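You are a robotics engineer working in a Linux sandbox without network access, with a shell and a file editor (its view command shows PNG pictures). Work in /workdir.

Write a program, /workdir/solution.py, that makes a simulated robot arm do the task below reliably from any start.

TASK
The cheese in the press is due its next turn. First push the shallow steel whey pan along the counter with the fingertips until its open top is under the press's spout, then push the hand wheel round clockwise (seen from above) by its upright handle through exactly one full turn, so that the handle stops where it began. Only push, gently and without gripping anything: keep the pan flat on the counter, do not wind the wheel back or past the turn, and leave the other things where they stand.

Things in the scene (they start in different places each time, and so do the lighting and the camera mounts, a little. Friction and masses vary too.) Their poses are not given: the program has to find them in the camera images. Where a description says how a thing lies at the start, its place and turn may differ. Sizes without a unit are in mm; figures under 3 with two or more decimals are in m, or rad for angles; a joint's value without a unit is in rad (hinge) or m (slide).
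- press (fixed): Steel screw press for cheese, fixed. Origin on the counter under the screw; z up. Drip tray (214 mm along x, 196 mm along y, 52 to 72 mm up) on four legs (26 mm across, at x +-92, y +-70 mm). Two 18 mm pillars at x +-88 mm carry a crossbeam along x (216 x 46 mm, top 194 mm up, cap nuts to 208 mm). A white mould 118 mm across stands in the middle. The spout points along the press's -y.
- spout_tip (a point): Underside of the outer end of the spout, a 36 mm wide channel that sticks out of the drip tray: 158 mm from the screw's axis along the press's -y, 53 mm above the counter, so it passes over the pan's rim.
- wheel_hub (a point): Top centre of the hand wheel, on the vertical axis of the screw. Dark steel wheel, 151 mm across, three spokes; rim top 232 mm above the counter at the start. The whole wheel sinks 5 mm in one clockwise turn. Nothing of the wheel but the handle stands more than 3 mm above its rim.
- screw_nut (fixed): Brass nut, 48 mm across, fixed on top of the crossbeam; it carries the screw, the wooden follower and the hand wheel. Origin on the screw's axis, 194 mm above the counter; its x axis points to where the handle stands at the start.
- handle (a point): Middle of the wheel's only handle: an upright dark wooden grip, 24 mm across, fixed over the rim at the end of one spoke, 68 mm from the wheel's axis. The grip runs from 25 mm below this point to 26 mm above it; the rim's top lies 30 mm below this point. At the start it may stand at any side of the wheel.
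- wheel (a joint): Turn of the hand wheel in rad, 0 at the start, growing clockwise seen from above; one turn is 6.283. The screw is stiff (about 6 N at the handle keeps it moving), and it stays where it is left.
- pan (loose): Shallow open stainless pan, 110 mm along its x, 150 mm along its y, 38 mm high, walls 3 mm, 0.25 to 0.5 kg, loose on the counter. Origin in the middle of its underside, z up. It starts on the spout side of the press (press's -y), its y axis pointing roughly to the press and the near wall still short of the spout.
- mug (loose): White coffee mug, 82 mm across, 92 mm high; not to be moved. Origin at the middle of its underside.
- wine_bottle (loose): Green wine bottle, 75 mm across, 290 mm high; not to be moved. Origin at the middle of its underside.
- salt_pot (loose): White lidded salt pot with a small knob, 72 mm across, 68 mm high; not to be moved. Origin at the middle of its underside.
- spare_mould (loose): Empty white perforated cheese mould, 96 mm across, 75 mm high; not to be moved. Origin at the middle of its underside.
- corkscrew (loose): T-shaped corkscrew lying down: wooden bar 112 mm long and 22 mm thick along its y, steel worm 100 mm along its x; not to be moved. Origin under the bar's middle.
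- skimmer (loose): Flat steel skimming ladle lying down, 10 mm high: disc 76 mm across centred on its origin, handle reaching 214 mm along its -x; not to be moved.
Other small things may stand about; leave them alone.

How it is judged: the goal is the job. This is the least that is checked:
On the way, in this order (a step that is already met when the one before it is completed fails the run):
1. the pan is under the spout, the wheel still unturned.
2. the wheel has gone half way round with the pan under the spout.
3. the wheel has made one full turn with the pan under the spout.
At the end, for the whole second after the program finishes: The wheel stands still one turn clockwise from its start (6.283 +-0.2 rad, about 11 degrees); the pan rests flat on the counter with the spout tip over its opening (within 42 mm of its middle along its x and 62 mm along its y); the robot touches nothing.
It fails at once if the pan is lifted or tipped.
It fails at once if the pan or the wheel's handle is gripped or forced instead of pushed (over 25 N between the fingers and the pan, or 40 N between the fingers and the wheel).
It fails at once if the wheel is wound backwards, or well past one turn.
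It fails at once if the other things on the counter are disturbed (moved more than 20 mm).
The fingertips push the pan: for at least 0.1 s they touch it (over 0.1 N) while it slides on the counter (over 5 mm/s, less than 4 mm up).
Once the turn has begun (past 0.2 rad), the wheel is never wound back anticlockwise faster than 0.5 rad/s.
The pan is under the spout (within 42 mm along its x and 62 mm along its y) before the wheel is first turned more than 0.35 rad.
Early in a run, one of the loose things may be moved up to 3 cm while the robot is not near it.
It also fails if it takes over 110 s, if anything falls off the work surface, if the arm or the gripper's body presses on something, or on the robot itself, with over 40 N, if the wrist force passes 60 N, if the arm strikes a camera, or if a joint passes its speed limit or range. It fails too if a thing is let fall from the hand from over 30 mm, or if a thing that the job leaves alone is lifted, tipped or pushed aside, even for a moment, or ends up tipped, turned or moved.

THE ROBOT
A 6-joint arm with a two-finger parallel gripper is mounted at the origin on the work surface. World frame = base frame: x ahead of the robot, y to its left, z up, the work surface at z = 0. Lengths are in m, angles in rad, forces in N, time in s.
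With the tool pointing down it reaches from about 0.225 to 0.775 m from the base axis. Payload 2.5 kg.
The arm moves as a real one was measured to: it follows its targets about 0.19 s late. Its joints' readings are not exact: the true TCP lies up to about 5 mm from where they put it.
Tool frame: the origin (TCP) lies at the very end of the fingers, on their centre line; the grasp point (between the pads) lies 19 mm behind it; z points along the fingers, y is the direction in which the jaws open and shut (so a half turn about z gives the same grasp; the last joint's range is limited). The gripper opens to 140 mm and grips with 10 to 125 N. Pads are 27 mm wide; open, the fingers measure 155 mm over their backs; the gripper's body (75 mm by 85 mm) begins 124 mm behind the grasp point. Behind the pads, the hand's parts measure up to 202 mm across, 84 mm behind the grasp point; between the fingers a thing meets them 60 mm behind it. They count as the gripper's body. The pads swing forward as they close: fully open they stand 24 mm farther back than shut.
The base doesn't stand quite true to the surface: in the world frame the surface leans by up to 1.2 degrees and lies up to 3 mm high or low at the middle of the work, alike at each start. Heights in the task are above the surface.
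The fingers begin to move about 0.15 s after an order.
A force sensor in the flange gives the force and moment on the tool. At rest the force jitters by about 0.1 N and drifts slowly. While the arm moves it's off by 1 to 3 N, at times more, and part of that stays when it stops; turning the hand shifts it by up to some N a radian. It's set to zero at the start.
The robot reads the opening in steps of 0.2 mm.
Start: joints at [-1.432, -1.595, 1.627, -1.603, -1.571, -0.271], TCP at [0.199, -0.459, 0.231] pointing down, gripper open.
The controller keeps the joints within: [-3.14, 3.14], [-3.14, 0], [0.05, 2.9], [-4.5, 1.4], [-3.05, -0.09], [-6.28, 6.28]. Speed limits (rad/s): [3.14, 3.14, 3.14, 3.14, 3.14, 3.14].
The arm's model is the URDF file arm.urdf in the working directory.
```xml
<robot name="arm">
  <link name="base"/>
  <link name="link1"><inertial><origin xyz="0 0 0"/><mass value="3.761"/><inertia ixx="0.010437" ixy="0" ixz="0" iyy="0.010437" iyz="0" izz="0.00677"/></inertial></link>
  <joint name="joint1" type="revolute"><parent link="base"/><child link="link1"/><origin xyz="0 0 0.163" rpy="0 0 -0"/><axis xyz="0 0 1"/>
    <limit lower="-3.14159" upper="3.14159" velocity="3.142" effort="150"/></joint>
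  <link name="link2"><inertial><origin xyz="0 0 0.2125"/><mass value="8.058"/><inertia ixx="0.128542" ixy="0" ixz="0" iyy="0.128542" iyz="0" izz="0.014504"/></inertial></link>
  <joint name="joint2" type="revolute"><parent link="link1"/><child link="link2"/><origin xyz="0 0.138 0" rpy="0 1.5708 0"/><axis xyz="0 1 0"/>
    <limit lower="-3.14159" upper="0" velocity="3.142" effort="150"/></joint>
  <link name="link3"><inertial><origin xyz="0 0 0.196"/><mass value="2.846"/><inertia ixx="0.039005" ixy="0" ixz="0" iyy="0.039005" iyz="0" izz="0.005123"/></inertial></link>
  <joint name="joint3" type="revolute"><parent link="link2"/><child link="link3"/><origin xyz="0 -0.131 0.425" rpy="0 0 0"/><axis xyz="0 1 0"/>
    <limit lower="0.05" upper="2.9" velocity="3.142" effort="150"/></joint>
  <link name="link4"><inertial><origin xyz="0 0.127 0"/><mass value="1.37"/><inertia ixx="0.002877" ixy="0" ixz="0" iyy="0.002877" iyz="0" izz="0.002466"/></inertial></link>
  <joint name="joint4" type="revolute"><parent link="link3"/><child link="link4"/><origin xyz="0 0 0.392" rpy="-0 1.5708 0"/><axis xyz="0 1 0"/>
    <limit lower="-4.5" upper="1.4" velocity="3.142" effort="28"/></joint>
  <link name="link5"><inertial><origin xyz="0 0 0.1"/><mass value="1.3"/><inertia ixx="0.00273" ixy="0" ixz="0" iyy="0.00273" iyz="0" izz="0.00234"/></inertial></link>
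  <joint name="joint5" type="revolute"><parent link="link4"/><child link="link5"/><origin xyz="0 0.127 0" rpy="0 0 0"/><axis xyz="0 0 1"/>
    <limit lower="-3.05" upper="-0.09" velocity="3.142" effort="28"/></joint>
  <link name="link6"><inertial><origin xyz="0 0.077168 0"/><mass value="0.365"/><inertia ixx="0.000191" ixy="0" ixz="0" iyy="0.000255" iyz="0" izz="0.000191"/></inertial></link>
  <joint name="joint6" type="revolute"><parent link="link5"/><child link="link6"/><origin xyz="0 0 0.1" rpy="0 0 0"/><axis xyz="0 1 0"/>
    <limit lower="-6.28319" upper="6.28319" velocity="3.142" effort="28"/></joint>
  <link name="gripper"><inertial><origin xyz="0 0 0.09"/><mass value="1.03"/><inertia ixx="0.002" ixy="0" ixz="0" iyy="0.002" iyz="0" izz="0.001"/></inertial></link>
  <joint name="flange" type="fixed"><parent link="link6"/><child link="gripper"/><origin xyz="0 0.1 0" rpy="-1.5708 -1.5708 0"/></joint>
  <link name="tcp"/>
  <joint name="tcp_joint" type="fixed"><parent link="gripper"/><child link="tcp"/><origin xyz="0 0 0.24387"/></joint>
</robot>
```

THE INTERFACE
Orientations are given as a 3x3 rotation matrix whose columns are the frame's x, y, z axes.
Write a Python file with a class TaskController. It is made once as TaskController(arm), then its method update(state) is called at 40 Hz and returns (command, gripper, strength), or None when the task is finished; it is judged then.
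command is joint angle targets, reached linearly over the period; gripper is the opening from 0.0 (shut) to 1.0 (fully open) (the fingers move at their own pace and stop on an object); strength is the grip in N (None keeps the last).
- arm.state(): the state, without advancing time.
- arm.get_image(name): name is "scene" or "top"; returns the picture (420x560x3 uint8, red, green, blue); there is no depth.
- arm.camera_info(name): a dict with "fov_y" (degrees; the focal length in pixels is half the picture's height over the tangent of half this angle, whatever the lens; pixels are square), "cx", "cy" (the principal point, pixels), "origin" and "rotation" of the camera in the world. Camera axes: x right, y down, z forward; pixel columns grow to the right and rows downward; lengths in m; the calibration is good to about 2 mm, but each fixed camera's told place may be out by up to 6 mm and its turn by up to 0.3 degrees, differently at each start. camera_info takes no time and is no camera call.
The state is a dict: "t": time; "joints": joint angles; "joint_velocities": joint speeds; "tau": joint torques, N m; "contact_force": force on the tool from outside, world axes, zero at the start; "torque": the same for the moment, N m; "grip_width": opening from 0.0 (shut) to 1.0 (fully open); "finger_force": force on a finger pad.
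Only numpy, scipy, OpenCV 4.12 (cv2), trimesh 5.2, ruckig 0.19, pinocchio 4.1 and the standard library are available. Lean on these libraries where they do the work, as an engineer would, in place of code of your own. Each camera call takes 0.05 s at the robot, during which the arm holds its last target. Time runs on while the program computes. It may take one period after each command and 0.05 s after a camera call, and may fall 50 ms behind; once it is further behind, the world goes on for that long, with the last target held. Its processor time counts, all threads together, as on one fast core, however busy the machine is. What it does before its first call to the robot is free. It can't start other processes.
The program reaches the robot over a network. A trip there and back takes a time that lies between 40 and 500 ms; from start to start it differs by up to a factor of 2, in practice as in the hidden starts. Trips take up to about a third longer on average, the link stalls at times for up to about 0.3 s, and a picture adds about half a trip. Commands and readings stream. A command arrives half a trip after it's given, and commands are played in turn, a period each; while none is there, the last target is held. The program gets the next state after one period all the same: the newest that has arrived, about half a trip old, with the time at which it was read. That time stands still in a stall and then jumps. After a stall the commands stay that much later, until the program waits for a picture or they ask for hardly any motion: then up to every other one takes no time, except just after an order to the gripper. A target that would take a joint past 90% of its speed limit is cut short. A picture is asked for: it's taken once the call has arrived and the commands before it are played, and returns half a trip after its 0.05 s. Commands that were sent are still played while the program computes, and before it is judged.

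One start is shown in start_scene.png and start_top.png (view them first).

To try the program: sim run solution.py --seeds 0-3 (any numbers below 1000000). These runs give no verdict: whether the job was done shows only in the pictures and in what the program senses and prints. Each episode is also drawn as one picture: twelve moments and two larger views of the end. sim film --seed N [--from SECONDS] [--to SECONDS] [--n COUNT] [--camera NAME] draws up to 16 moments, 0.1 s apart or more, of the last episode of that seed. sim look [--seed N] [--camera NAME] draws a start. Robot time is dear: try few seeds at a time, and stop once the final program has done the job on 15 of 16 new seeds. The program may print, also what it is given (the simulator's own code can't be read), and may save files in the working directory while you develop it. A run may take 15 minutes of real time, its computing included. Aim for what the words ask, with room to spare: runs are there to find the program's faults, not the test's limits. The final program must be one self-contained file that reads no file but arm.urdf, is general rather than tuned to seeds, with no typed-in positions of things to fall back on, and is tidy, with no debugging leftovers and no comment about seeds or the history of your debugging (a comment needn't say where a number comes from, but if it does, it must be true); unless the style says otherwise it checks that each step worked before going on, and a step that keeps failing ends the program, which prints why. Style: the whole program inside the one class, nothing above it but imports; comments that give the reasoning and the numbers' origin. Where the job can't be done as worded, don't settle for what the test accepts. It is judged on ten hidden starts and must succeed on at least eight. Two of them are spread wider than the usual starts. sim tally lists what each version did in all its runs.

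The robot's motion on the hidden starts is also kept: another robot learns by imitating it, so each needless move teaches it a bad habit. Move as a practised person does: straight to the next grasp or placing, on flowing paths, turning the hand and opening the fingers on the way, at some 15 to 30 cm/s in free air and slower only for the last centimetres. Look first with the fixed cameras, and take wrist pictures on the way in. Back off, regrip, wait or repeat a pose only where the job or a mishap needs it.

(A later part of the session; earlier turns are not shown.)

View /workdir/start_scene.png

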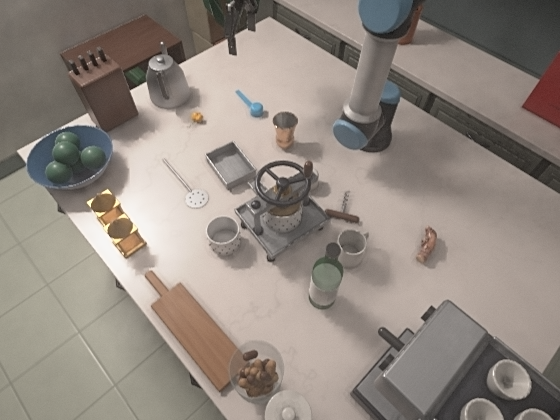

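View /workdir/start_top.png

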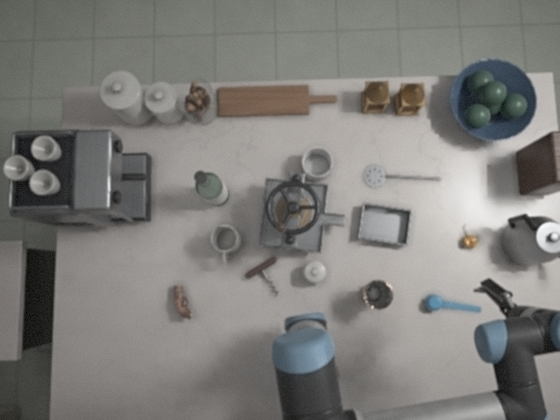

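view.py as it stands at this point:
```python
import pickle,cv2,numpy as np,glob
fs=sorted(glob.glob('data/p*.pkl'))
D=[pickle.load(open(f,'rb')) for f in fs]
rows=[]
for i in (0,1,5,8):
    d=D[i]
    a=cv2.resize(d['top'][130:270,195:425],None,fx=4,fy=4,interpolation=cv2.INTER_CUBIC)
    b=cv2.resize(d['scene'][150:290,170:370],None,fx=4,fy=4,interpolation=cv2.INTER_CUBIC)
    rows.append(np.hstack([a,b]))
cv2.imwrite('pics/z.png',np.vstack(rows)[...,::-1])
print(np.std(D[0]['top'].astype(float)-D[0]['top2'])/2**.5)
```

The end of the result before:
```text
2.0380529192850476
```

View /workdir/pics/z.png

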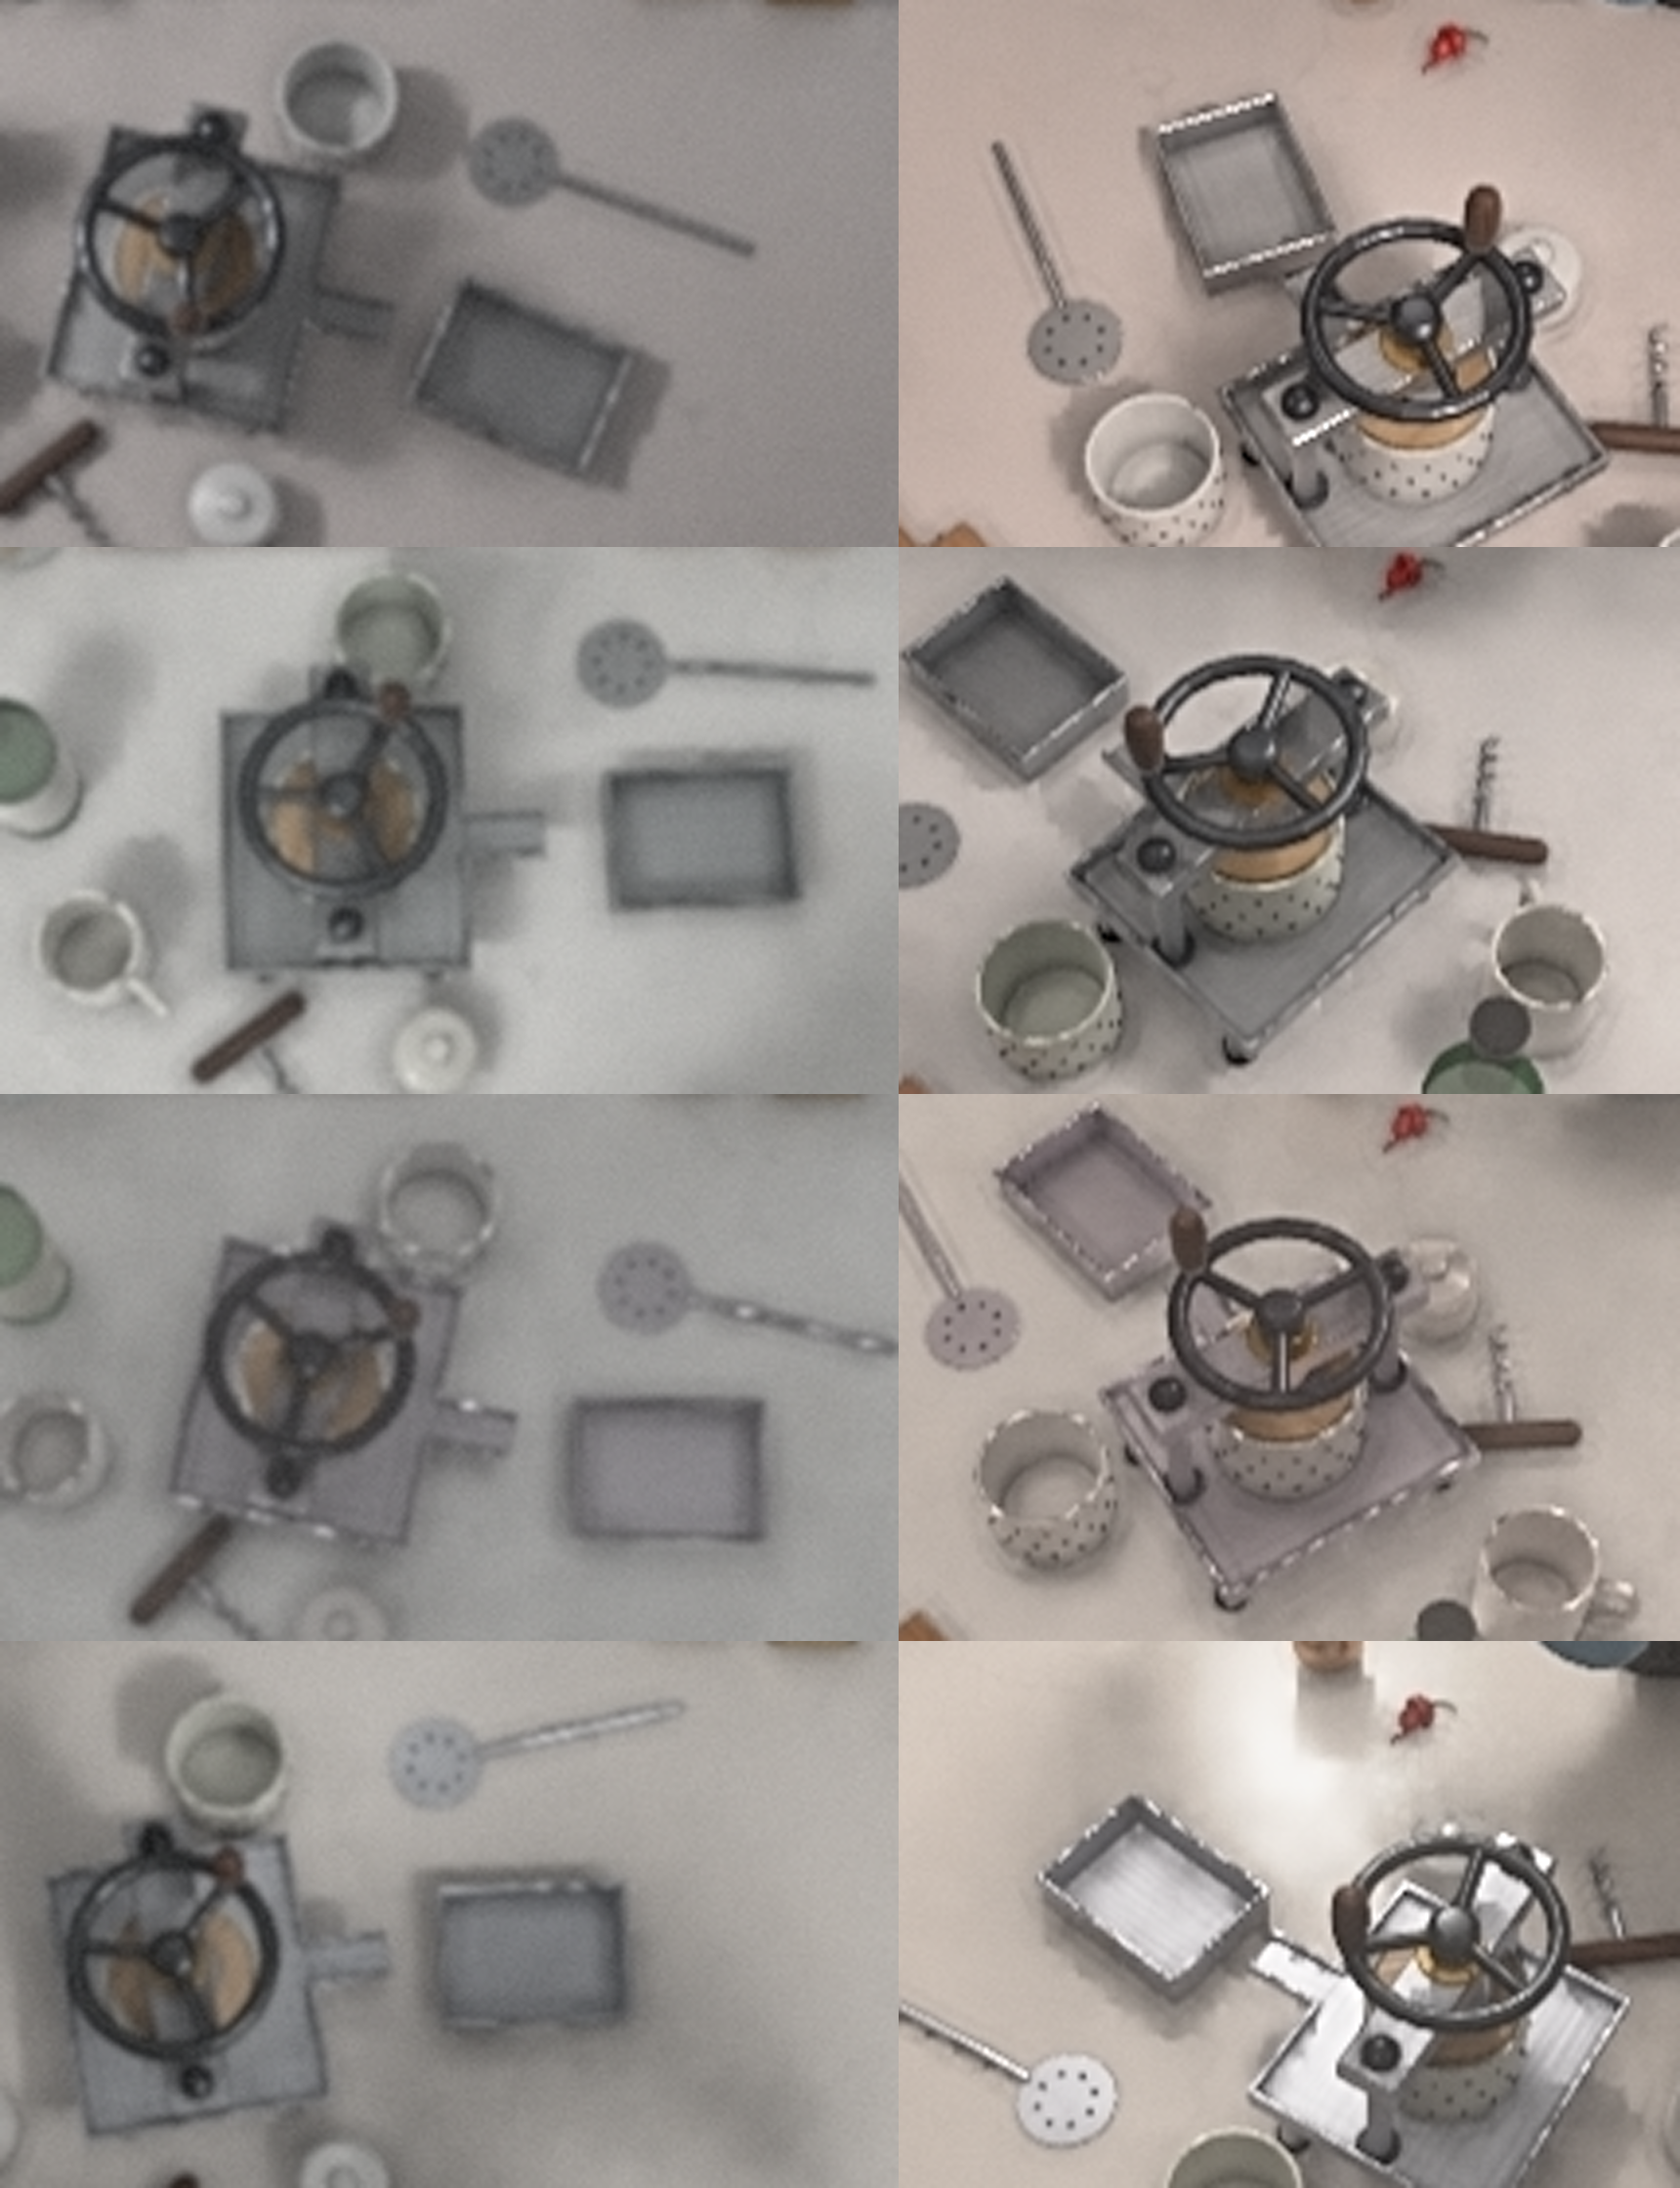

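```bash
cd /workdir; cat > vis.py <<'E'
import cv2
import numpy as np
from scipy import ndimage


class V:
    RIM_R, RIM_Z, SPOUT = 0.068, 0.2245, 0.158

    @staticmethod
    def _view(rgb, info):
        log = np.log(rgb.astype(np.float32) + 8.0)
        grey = log.mean(axis=2)
        soft = cv2.GaussianBlur(grey, (0, 0), 0.7)
        gx, gy = (cv2.Sobel(soft, cv2.CV_32F, i, 1 - i, scale=0.125) for i in (1, 0))
        weight = 1.0 / (gx * gx + gy * gy + 0.04 ** 2)
        edges = np.dstack([(gx * gx - gy * gy) * weight, 2 * gx * gy * weight])
        return {"grey": grey, "red": log[..., 0] - log[..., 1], "edges": edges,
                "wide_edges": cv2.GaussianBlur(edges, (0, 0), 1.3),
                "focal": rgb.shape[0] / 2 / np.tan(np.radians(info["fov_y"]) / 2),
                "centre": np.array([info["cx"], info["cy"]]),
                "origin": np.array(info["origin"], float), "rotation": np.array(info["rotation"], float)}

    @staticmethod
    def _pixels(view, points):
        local = (points - view["origin"]).astype(np.float32) @ view["rotation"].astype(np.float32)
        return local[..., :2] * (np.float32(view["focal"]) / local[..., 2:]) + view["centre"].astype(np.float32)

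    @staticmethod
    def _read(layer, px):
        return cv2.remap(layer, px, None, cv2.INTER_LINEAR, borderMode=cv2.BORDER_REPLICATE)

    def _sample(self, view, layer, points):
        return self._read(view[layer], self._pixels(view, points))

    @staticmethod
    def _grid(*axes):
        return np.stack(np.meshgrid(*axes, indexing="ij"), axis=-1)

    @staticmethod
    def _place(poses, points):
        x, y, yaw = np.atleast_2d(poses).T[..., None]
        c, s = np.cos(yaw), np.sin(yaw)
        px, py, pz = np.asarray(points, float).T
        return np.stack([x + c * px - s * py, y + s * px + c * py, pz + 0 * x], axis=-1)

    def _ring_map(self, view, xs, ys):
        """How much darker a ring of the wheel's size is than both its inside and its outside."""
        step = xs[1] - xs[0]
        plan = self._sample(view, "grey", self._grid(xs, ys, [self.RIM_Z])[:, :, 0])
        n = int(0.09 / step)
        r = np.hypot(*np.mgrid[-n:n + 1, -n:n + 1]) * step
        def band(radius, width):
            k = np.exp(-0.5 * ((r - radius) / width) ** 2).astype(np.float32)
            return cv2.filter2D(plan, -1, k / k.sum(), borderType=cv2.BORDER_REPLICATE)
        rim = band(self.RIM_R, 0.003)
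        inner, outer = band(self.RIM_R - 0.013, 0.003) - rim, band(self.RIM_R + 0.013, 0.003) - rim
        return np.minimum(np.minimum(inner, outer) * 2, (inner + outer) / 2)

    def _ring_near(self, view, xy):
        span = np.arange(-0.12, 0.1201, 0.001)
        score = self._ring_map(view, xy[0] + span, xy[1] + span)[95:-95, 95:-95]
        at = np.array(np.unravel_index(score.argmax(), score.shape))
        return xy + span[95 + at], score.max()

    def _find_wheel(self, views):
        xs, ys = np.arange(0.15, 0.85, 0.004), np.arange(-0.6, 0.6, 0.004)
        maps = [self._ring_map(v, xs, ys) for v in views]
        both = np.minimum(*[ndimage.maximum_filter(m, 5) for m in maps]) + 0.1 * sum(maps)
        i, j = np.unravel_index(both.argmax(), both.shape)
        self.dbg = both.max(), np.where(np.hypot(xs[:, None]-xs[i], ys[None]-ys[j]) > .04, both, 0).max()
        return [self._ring_near(v, np.array([xs[i], ys[j]])) for v in views]

    def _handle_scores(self, view, hub, angles, sunk=0.0):
        poses = np.column_stack([np.tile(hub, (len(angles), 1)), angles])
        grip = self._grid(self.RIM_R + np.array([-.006, 0, .006]), [-.006, 0, .006], np.linspace(.252, .280, 5) - sunk).reshape(-1, 3)
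        pts = self._place(poses, grip)
        red = self._sample(view, "red", pts)
        grey = self._sample(view, "grey", pts)
        ring = self._place(poses, [[self.RIM_R, 0, self.RIM_Z - sunk]])
        r0, g0 = np.median(self._sample(view, "red", ring)), np.median(self._sample(view, "grey", ring))
        brown = (np.clip(red - r0, 0, 0.3) * np.clip((g0 + 0.7 - grey) / 0.3, 0, 1)).mean(axis=1)
        def line(off):
            p = self._grid(np.linspace(.022, .055, 8), [off], [self.RIM_Z - sunk]).reshape(-1, 3)
            return sum(self._sample(view, "grey", self._place(poses + [0, 0, k * 2 * np.pi / 3], p)).mean(axis=1) for k in range(3)) / 3
        spokes = (line(-.009) + line(.009) - line(-.002) - line(.002)) / 2
        return brown, spokes

    def _outline_score(self, view, layer, poses, lines, n=10):
        lines = np.asarray(lines, float)
        f = ((np.arange(n) + 0.5) / n)[None, :, None]
        points = (lines[:, :1] * (1 - f) + lines[:, 1:] * f).reshape(-1, 3)
        px = self._pixels(view, self._place(poses, points))
        edge = self._read(view[layer], px).reshape(len(px), len(lines), n, 2).mean(axis=2)
        px = px.reshape(len(px), len(lines), n, 2)
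        dx, dy = np.moveaxis(px[:, :, -1] - px[:, :, 0], -1, 0)
        return -(edge[..., 0] * (dx * dx - dy * dy) + edge[..., 1] * 2 * dx * dy) / (dx * dx + dy * dy)

    @staticmethod
    def _rect(hx, hy, z):
        c = np.array([[-hx, -hy, z], [hx, -hy, z], [hx, hy, z], [-hx, hy, z]])
        return np.stack([c, np.roll(c, -1, axis=0)], axis=1)

    def _press_scores(self, views, hubs, yaws):
        spout = [[[s * .018, -.100, .062], [s * .018, -.158, .062]] for s in (-1, 1)] + [[[-.018, -.158, .058], [.018, -.158, .058]]]
        tot = 0
        for v, hub in zip(views, hubs):
            poses = np.column_stack([np.tile(hub, (len(yaws), 1)), yaws])
            tray = self._outline_score(v, "wide_edges", poses, self._rect(.107, .098, .072), 20).mean(axis=1)
            sp = self._outline_score(v, "wide_edges", poses, spout).mean(axis=1)
            nuts = -self._sample(v, "grey", self._place(poses, self._grid([-.092,-.088, .088,.092], [-.004,.004], [.202]).reshape(-1,3))).mean(axis=1)
            tot = tot + tray + 0.5 * sp + 0.3 * (nuts - nuts.mean())
        return tot

    def _pan_score(self, view, layer, poses):
        rim = self._outline_score(view, layer, poses, self._rect(.054, .074, .038))
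        foot = self._outline_score(view, layer, poses, self._rect(.055, .075, 0.0))
        mid = poses.mean(axis=0)
        corner = self._place(mid, self._rect(.055, .075, 0).mean(axis=1))[0, :, :2]
        facing = np.einsum('ij,ij->i', corner - mid[:2], view["origin"][:2] - corner) > 0
        sides = np.where(facing, (rim + foot) / 2, rim)
        return np.sqrt(np.clip(sides, 0, None) + 0.02).mean(axis=1) ** 2

    def _find_pan(self, views, guess, reach):
        steps = np.array([.007, .007, .1])
        offs = self._grid(*[np.arange(-int(r / s), int(r / s) + 1) * s for r, s in zip(reach, steps)]).reshape(-1, 3)
        poses = np.column_stack([self._place(guess, offs)[0, :, :2], guess[2] + offs[:, 2]])
        score = sum(self._pan_score(v, "wide_edges", poses) for v in views) / len(views)
        best = poses[score.argmax()]
        self.dbg2 = score.max(), score[np.hypot(*(poses - best).T[:2]) > .025].max()
        fine = best + self._grid(*[np.linspace(-s, s, 9) for s in steps]).reshape(-1, 3)
        sc = [self._pan_score(v, "edges", fine) for v in views]
        score = sum(sc) / len(views)
        self.dbg3 = [fine[s.argmax()] - fine[score.argmax()] for s in sc]
        return fine[score.argmax()], score.max()
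E
cat > tv.py <<'E'
import pickle,cv2,numpy as np,glob,time
from vis import V
np.set_printoptions(precision=3,suppress=True,linewidth=200)
cv2.setNumThreads(1)
v=V(); tiles=[]
for i,f in enumerate(sorted(glob.glob('data/p*.pkl'))):
    d=pickle.load(open(f,'rb')); t0=time.time()
    views=[v._view(d[n],d[n+'_info']) for n in ('top','scene')]
    w=v._find_wheel(views); hubs=[x[0] for x in w]; t1=time.time()
    A=np.radians(np.arange(360.))
    hs=[v._handle_scores(x,h,A) for x,h in zip(views,hubs)]
    tot=sum(b*2+s for b,s in hs); k=tot.argmax(); ang=A[k]
    near=np.abs((A-ang+np.pi)%(2*np.pi)-np.pi)<.5
    per=[(np.where(near,x,-9).argmax()-k) for h in hs for x in h]
    ps=v._press_scores(views,hubs,A); yaw=A[ps.argmax()]; yaw=(yaw+np.pi)%(2*np.pi)-np.pi
    p2=ps[np.abs((A-yaw+np.pi)%(2*np.pi)-np.pi)>.4].max(); t2=time.time()
    hub=np.mean(hubs,0)
    for x,h in zip(views,hubs): x['origin'][:2]+=hub-h
    press=np.r_[hub,yaw]
    g=np.r_[v._place(press,[[0,-.31,0]])[0,0,:2],yaw]
    pan,sc=v._find_pan(views,g,(.13,.11,.61)); t3=time.time()
    c,s=np.cos(yaw),np.sin(yaw); rel=np.array([[c,s],[-s,c]])@(pan[:2]-hub)
    print(i,hub,(hubs[1]-hubs[0])*1000,np.array(v.dbg),'|H',k,per,np.array([hs[0][0][k],hs[1][0][k],tot[k],tot[~near].max()]),'|P',np.array([yaw,ps.max(),p2]),'|pan',np.r_[rel,pan[2]-yaw],np.array([*v.dbg2,sc]),np.array([t1-t0,t2-t1,t3-t2]))
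    row=[]
    for n,x in zip(('top','scene'),views):
        c0=v._pixels(x,v._place(press,[[0,-.12,.08]]))[0,0].astype(int)-[95,70]
        im=cv2.resize(d[n][c0[1]:c0[1]+140,c0[0]:c0[0]+190],None,fx=2.5,fy=2.5,interpolation=cv2.INTER_CUBIC)
        def dr(pose,pts,col):
            px=(v._pixels(x,v._place(pose,pts))[0]-c0+.5)*2.5-.5
            cv2.polylines(im,[np.int32(px*16)],True,col,1,cv2.LINE_AA,4)
        dr(pan,v._rect(.055,.075,.038)[:,0],(0,255,0)); dr(press,v._rect(.107,.098,.072)[:,0],(255,255,0))
        dr(press,[[0,-.1,.053],[0,-.158,.053]],(255,0,0))
        dr(press,np.c_[.068*np.cos(A),.068*np.sin(A),A*0+.2245],(0,255,255))
        dr(np.r_[hub,ang],[[0,0,.2245],[.068,0,.2245],[.068,0,.288],[.068,0,.2245]],(255,0,255))
        row.append(im)
    tiles.append(np.hstack(row))
for k in range(0,len(tiles)-9,10):
    cv2.imwrite(f'pics/o{k}.png',np.vstack([np.hstack(tiles[i:i+2]) for i in range(k,k+10,2)])[...,::-1])
E
python tv.py | sed 's/np.int64//g'
```

View /workdir/pics/o0.png

```text
0 [0.571 0.186] [-5. 12.] [0.431 0.119] |H 189 [(-3), (1), (1), (-1)] [0.111 0.224 1.56  1.043] |P [-0.227  1.317  1.01 ] |pan [-0.015 -0.272 -0.2  ] [0.522 0.3   0.636] [0.08  0.012 0.181]
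1 [0.566 0.075] [ 9. -4.] [0.335 0.167] |H 328 [(-1), (1), (-3), (0)] [0.113 0.149 1.266 0.838] |P [0.    1.196 0.883] |pan [-0.002 -0.287  0.025] [0.591 0.296 0.737] [0.065 0.012 0.152]
2 [0.584 0.026] [ 5. 11.] [0.519 0.139] |H 240 [(1), (-3), (1), (0)] [0.106 0.23  1.577 0.975] |P [0.017 1.629 1.186] |pan [ 0.014 -0.289  0.025] [0.602 0.328 0.744] [0.061 0.012 0.164]
3 [0.543 0.118] [-13.  -1.] [0.385 0.174] |H 55 [(3), (-1), (-1), (0)] [0.119 0.148 1.183 0.67 ] |P [-0.471  1.075  0.896] |pan [-0.002 -0.263 -0.275] [0.393 0.361 0.538] [0.062 0.012 0.158]
4 [0.514 0.04 ] [4. 2.] [0.444 0.133] |H 191 [(-1), (0), (0), (-1)] [0.115 0.228 1.856 1.214] |P [-0.105  1.126  0.871] |pan [-0.028 -0.256 -0.175] [0.459 0.347 0.583] [0.061 0.012 0.156]
5 [0.561 0.087] [9. 3.] [0.432 0.161] |H 286 [(3), (1), (-1), (0)] [0.055 0.094 1.108 0.857] |P [-0.209  1.101  0.818] |pan [ 0.006 -0.286  0.175] [0.437 0.235 0.527] [0.06  0.012 0.151]
6 [0.551 0.169] [-3.  5.] [0.506 0.132] |H 118 [(-2), (-2), (-8), (2)] [0.137 0.176 1.34  0.783] |P [0.017 1.665 1.259] |pan [ 0.012 -0.275 -0.125] [0.579 0.398 0.719] [0.063 0.012 0.158]
7 [0.587 0.058] [5. 2.] [0.473 0.124] |H 224 [(1), (0), (-1), (1)] [0.119 0.131 1.347 0.872] |P [-0.332  1.202  0.903] |pan [ 0.012 -0.276  0.   ] [0.466 0.238 0.553] [0.062 0.013 0.163]
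8 [0.515 0.181] [6. 3.] [0.54  0.142] |H 325 [(-1), (1), (-3), (1)] [0.161 0.089 1.386 0.919] |P [0.192 1.285 0.886] |pan [-0.014 -0.277 -0.15 ] [0.441 0.358 0.567] [0.063 0.013 0.157]
9 [0.53  0.035] [7. 0.] [0.548 0.148] |H 205 [(1), (0), (1), (0)] [0.114 0.144 1.773 1.269] |P [-0.384  0.981  0.773] |pan [ 0.026 -0.27   0.025] [0.314 0.255 0.425] [0.065 0.012 0.174]
10 [0.524 0.039] [-8.  6.] [0.428 0.126] |H 137 [(0), (0), (-3), (0)] [0.183 0.256 1.933 1.058] |P [-0.227  1.11   0.823] |pan [-0.026 -0.275 -0.25 ] [0.405 0.321 0.555] [0.068 0.013 0.162]
11 [0.548 0.129] [-1.  7.] [0.276 0.162] |H 124 [(2), (3), (5), (-2)] [0.077 0.093 0.877 0.569] |P [0.    1.022 0.771] |pan [-0.009 -0.259 -0.075] [0.489 0.279 0.603] [0.064 0.013 0.158]
12 [0.504 0.101] [ 3. -1.] [0.554 0.173] |H 208 [(0), (0), (0), (0)] [0.128 0.108 1.255 0.789] |P [-0.227  1.075  0.804] |pan [ 0.019 -0.265  0.   ] [0.559 0.398 0.766] [0.065 0.012 0.162]
13 [0.505 0.036] [5. 2.] [0.433 0.105] |H 87 [(-4), (-1), (-4), (2)] [0.084 0.076 1.132 0.835] |P [0.157 1.123 0.78 ] |pan [-0.004 -0.273 -0.25 ] [0.565 0.424 0.709] [0.066 0.013 0.164]
14 [0.554 0.062] [2. 3.] [0.473 0.127] |H 282 [(1), (-1), (1), (0)] [0.073 0.264 1.793 1.21 ] |P [-0.401  1.198  0.907] |pan [-0.002 -0.263  0.175] [0.55  0.372 0.723] [0.077 0.012 0.158]
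15 [0.481 0.192] [-4.  2.] [0.447 0.115] |H 182 [(-3), (-1), (0), (1)] [0.09  0.222 1.351 0.926] |P [0.    1.112 0.942] |pan [ 0.018 -0.263  0.2  ] [0.46  0.291 0.551] [0.07  0.013 0.172]
16 [0.595 0.004] [10. 18.] [0.517 0.14 ] |H 122 [(3), (0), (-4), (1)] [0.139 0.219 2.231 1.519] |P [-0.087  1.426  1.057] |pan [-0.021 -0.268  0.125] [0.578 0.385 0.717] [0.069 0.013 0.165]
17 [ 0.59  -0.001] [13.  0.] [0.308 0.122] |H 37 [(3), (-2), (1), (0)] [0.094 0.182 1.429 0.931] |P [-0.052  1.267  0.887] |pan [ 0.012 -0.284  0.05 ] [0.525 0.376 0.652] [0.062 0.013 0.159]
18 [0.607 0.188] [5. 4.] [0.44  0.129] |H 13 [(1), (1), (1), (-1)] [0.112 0.113 1.212 0.786] |P [-0.262  1.205  0.86 ] |pan [-0.004 -0.287  0.15 ] [0.479 0.252 0.645] [0.065 0.012 0.161]
19 [0.582 0.065] [-4. -1.] [0.422 0.137] |H 341 [(-2), (2), (-1), (-1)] [0.117 0.179 1.567 1.046] |P [-0.559  1.073  0.719] |pan [-0.009 -0.265 -0.05 ] [0.476 0.433 0.662] [0.063 0.012 0.161]
20 [0.621 0.057] [1. 4.] [0.434 0.147] |H 163 [(0), (1), (1), (0)] [0.111 0.148 1.449 0.948] |P [-0.244  1.279  1.025] |pan [ 0.008 -0.282 -0.075] [0.384 0.263 0.478] [0.065 0.016 0.166]
21 [0.588 0.117] [-5. -3.] [0.485 0.147] |H 213 [(0), (-1), (0), (0)] [0.09  0.247 1.464 0.855] |P [-0.14   1.451  1.063] |pan [ 0.018 -0.272  0.1  ] [0.566 0.391 0.691] [0.069 0.012 0.153]
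22 [0.466 0.103] [ 0. 10.] [0.378 0.103] |H 125 [(-2), (0), (0), (0)] [0.118 0.143 1.127 0.669] |P [0.087 1.303 1.023] |pan [-0.021 -0.277 -0.275] [0.497 0.321 0.622] [0.062 0.012 0.169]
23 [0.57  0.044] [ 1. 11.] [0.478 0.119] |H 226 [(3), (0), (2), (0)] [0.091 0.103 1.087 0.706] |P [-0.559  1.173  0.917] |pan [ 0.009 -0.279 -0.05 ] [0.497 0.373 0.663] [0.058 0.012 0.153]
24 [0.553 0.135] [4. 0.] [0.438 0.123] |H 102 [(-3), (-1), (-4), (1)] [0.084 0.236 1.332 0.755] |P [-0.017  1.204  0.911] |pan [-0.019 -0.284  0.2  ] [0.62  0.398 0.765] [0.062 0.012 0.161]
25 [0.489 0.049] [ 9. -1.] [0.479 0.124] |H 208 [(-2), (2), (1), (0)] [0.104 0.264 1.603 0.882] |P [-0.052  1.088  0.875] |pan [ 0.009 -0.264 -0.025] [0.483 0.277 0.645] [0.06  0.011 0.148]
26 [0.514 0.047] [10. 10.] [0.3   0.151] |H 246 [(-4), (0), (-1), (0)] [0.076 0.146 1.079 0.66 ] |P [0.07  1.124 0.795] |pan [ 0.    -0.282 -0.075] [0.577 0.322 0.674] [0.065 0.012 0.146]
27 [0.508 0.17 ] [1. 9.] [0.576 0.12 ] |H 262 [(0), (-1), (2), (0)] [0.118 0.197 1.338 0.776] |P [0.175 1.25  0.932] |pan [-0.011 -0.264 -0.175] [0.528 0.333 0.697] [0.057 0.01  0.143]
```

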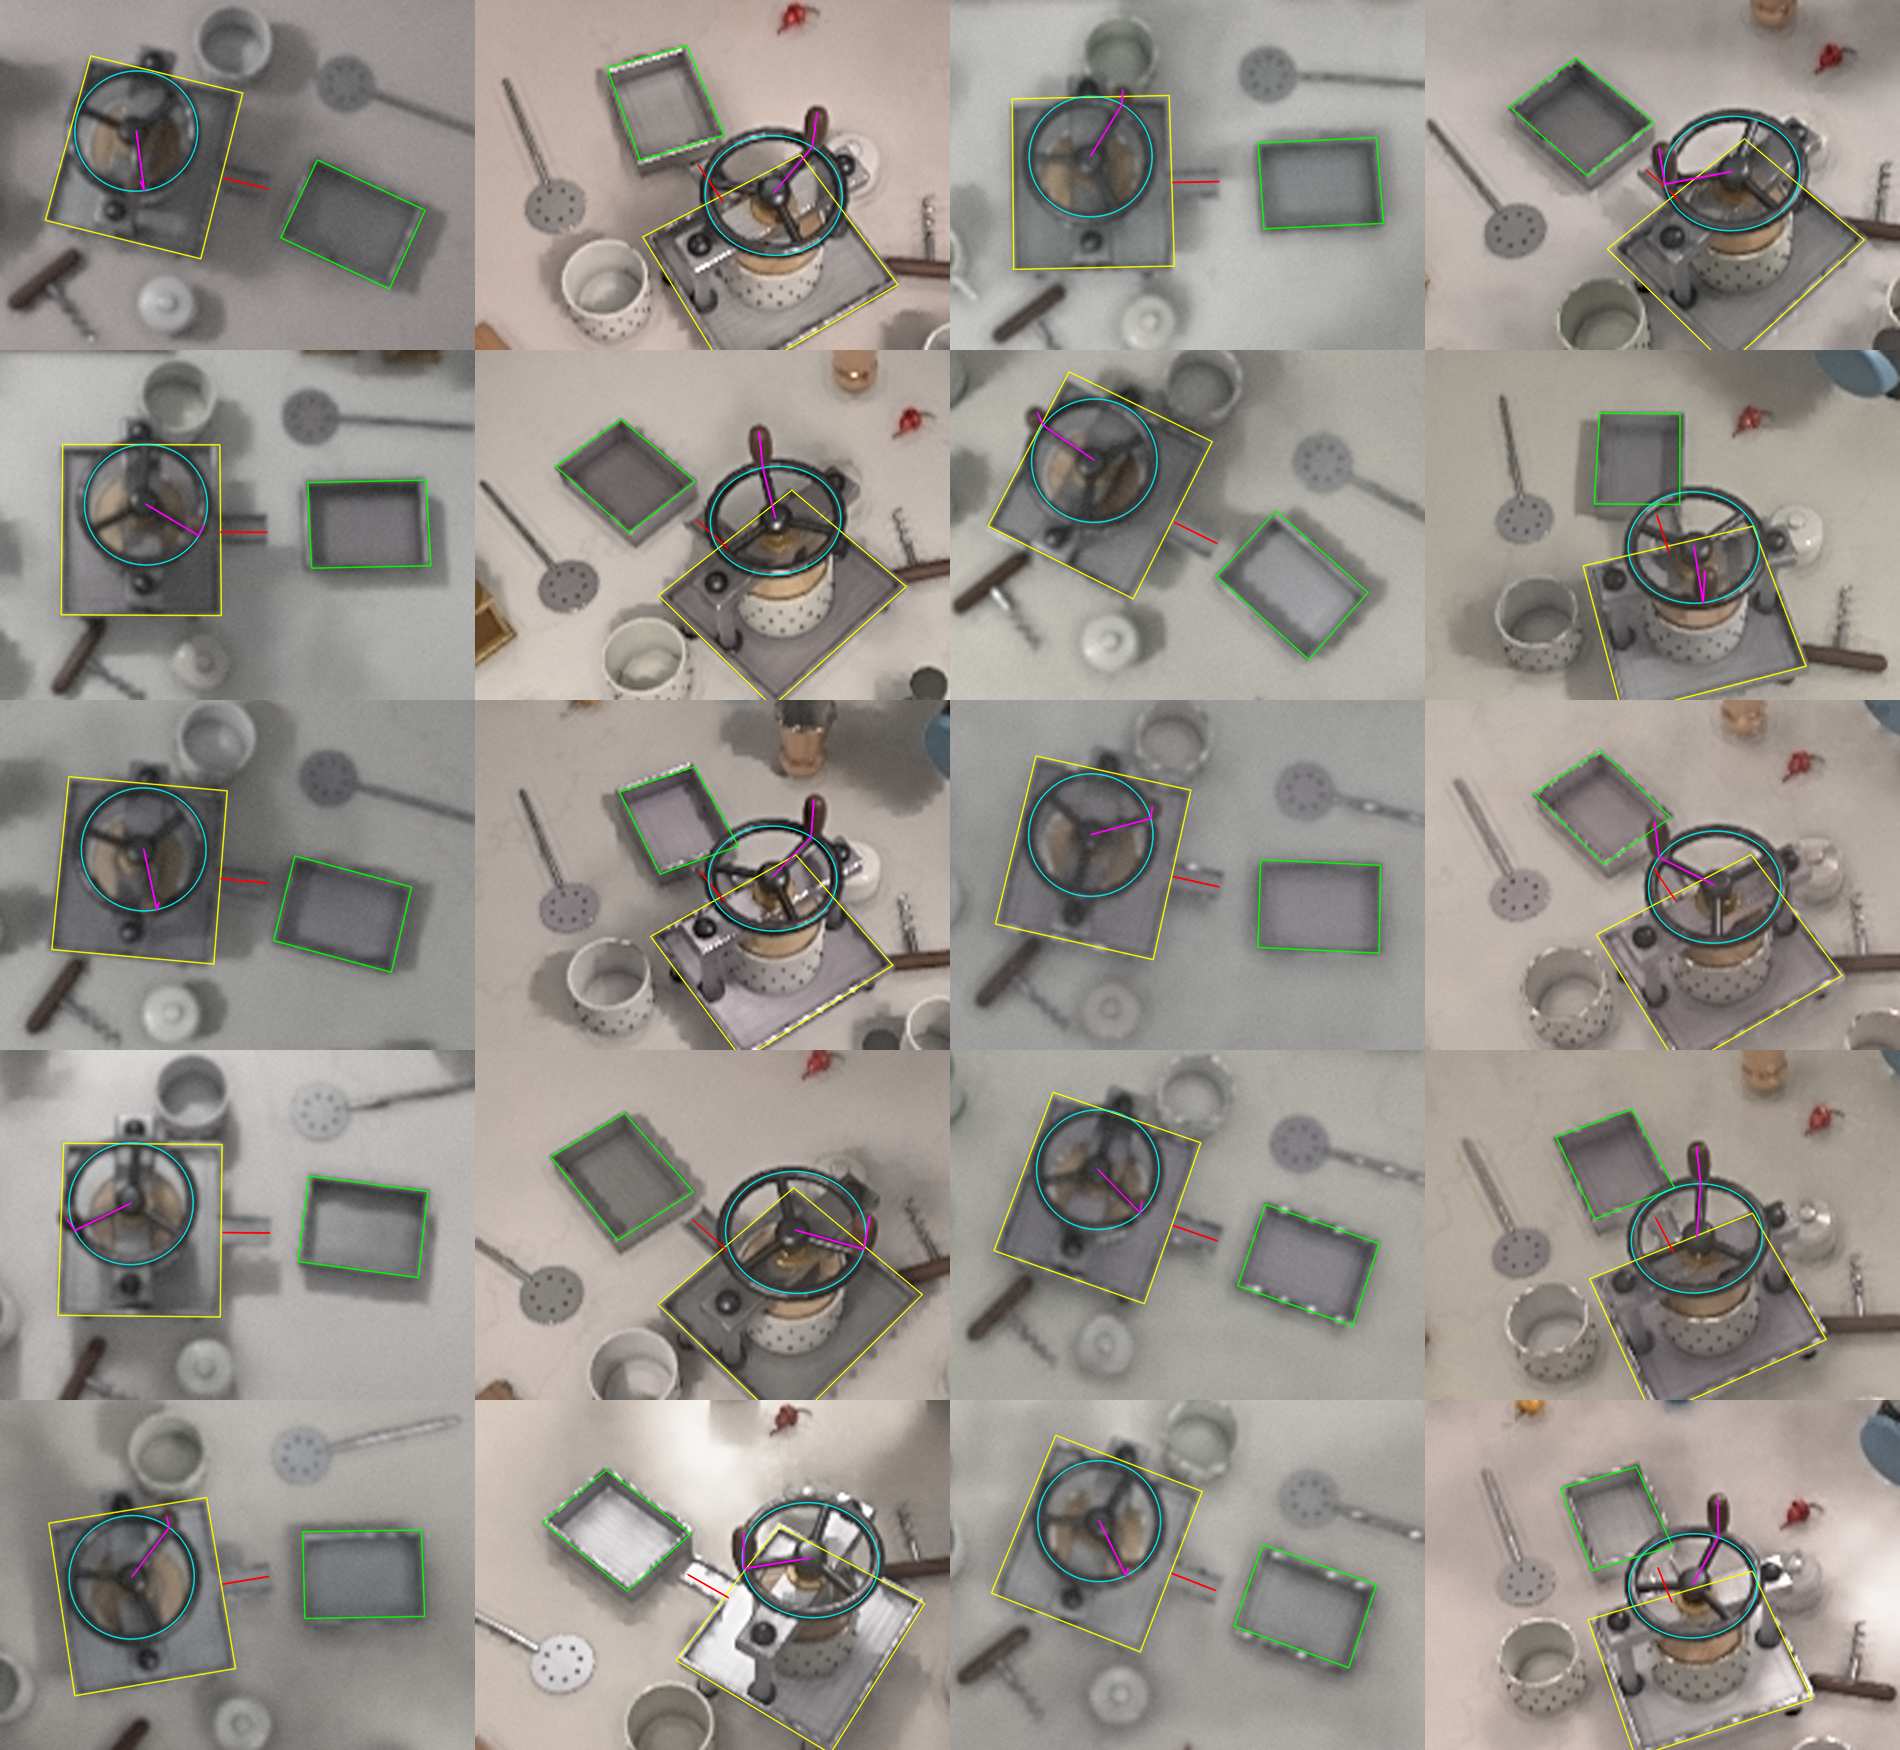

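```bash
cd /workdir; cat > probe2.py <<'E'
import numpy as np, pinocchio as pin
class TaskController:
    def __init__(s, arm):
        s.m=pin.buildModelFromUrdf('arm.urdf'); s.d=s.m.createData(); s.f=s.m.getFrameId('tcp'); s.arm=arm; s.g=s.run()
    def fk(s,q):
        pin.framesForwardKinematics(s.m,s.d,q); return s.d.oMf[s.f].copy()
    def cmd(s,p):
        for _ in range(3):
            T=s.fk(s.q); e=np.r_[p-T.translation,pin.log3(s.R@T.rotation.T)]
            s.q=s.q+np.linalg.solve(pin.computeFrameJacobian(s.m,s.d,s.q,s.f,pin.LOCAL_WORLD_ALIGNED),e)
        s.p=p; return s.q,0.0,20
    def go(s,p,T):
        a=s.p.copy()
        for u in np.linspace(0,1,int(T*40)): yield s.cmd(a+(np.array(p)-a)*(3*u*u-2*u**3))
    def run(s):
        s.q=np.array(s.st['joints']); T=s.fk(s.q); s.R=T.rotation; s.p=T.translation; print(T)
        for xy in [(.30,-.38),(.55,-.42),(.42,-.36),(.36,-.08)]:
            yield from s.go([*s.p[:2],max(s.p[2],.2)],1)
            yield from s.go([*xy,.2],1.5); yield from s.go([*xy,.016],1.5); yield from s.go([*xy,.016],.7)
            f0=s.st['contact_force'][2]
            while s.st['contact_force'][2]-f0<3 and s.p[2]>-.02: yield s.cmd(s.p-[0,0,.0001])
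            print(s.fk(np.array(s.st['joints'])).translation.round(4),s.st['contact_force'].round(1))
    def update(s, st):
        s.st=st; return next(s.g,None)
E
sim run probe2.py --seeds 1; sim run probe2.py --seeds 2;ls pics
```

```text
seed 1: ran (40.11 s)
  peaks (forces smoothed over 0.04 s; joint_speed as a share of its limit): {'wrist_N': 55.86, 'joint_speed': 0.26}
  printed:
      R =
        0.398415    -0.917205  4.37086e-06
       -0.917205    -0.398415  3.32415e-06
    -1.30751e-06 -5.33337e-06           -1
      p = 0.199224 -0.45861 0.231188
    
    [ 0.3    -0.3801 -0.0018] [-1.1  2.4  6.3]
    [ 0.55   -0.42   -0.0046] [-0.9  0.8  4.1]
    [ 0.42  -0.36  -0.003] [-1.2  2.2  6.3]
    [ 0.36   -0.08   -0.0005] [-0.3  0.7  3.6]
seed 1 drawn, picture: /workdir/pics/film_29_1.png
1 run
seed 2: ran (39.23 s)
  peaks (forces smoothed over 0.04 s; joint_speed as a share of its limit): {'wrist_N': 61.15, 'joint_speed': 0.26}
  printed:
      R =
        0.398437    -0.917196 -3.62557e-05
       -0.917196    -0.398437  3.40081e-05
    -4.56377e-05  1.97035e-05           -1
      p =  0.199227 -0.458592  0.231175
    
    [ 0.3    -0.38   -0.0018] [-1.3  1.7  6.2]
    [ 0.55   -0.42   -0.0046] [-0.3 -0.1  3.2]
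    [ 0.42  -0.36  -0.003] [-1.3  0.8  4.4]
    [ 0.36   -0.08   -0.0005] [-0.7  0.4  3.2]
seed 2 drawn, picture: /workdir/pics/film_30_2.png
1 run
film_29_1.png
film_30_2.png
look_1.png
look_2.png
look_3.png
look_4.png
m_scene0.png
m_scene12.png
m_top0.png
m_top12.png
o0.png
o10.png
z.png
```

View /workdir/pics/film_29_1.png

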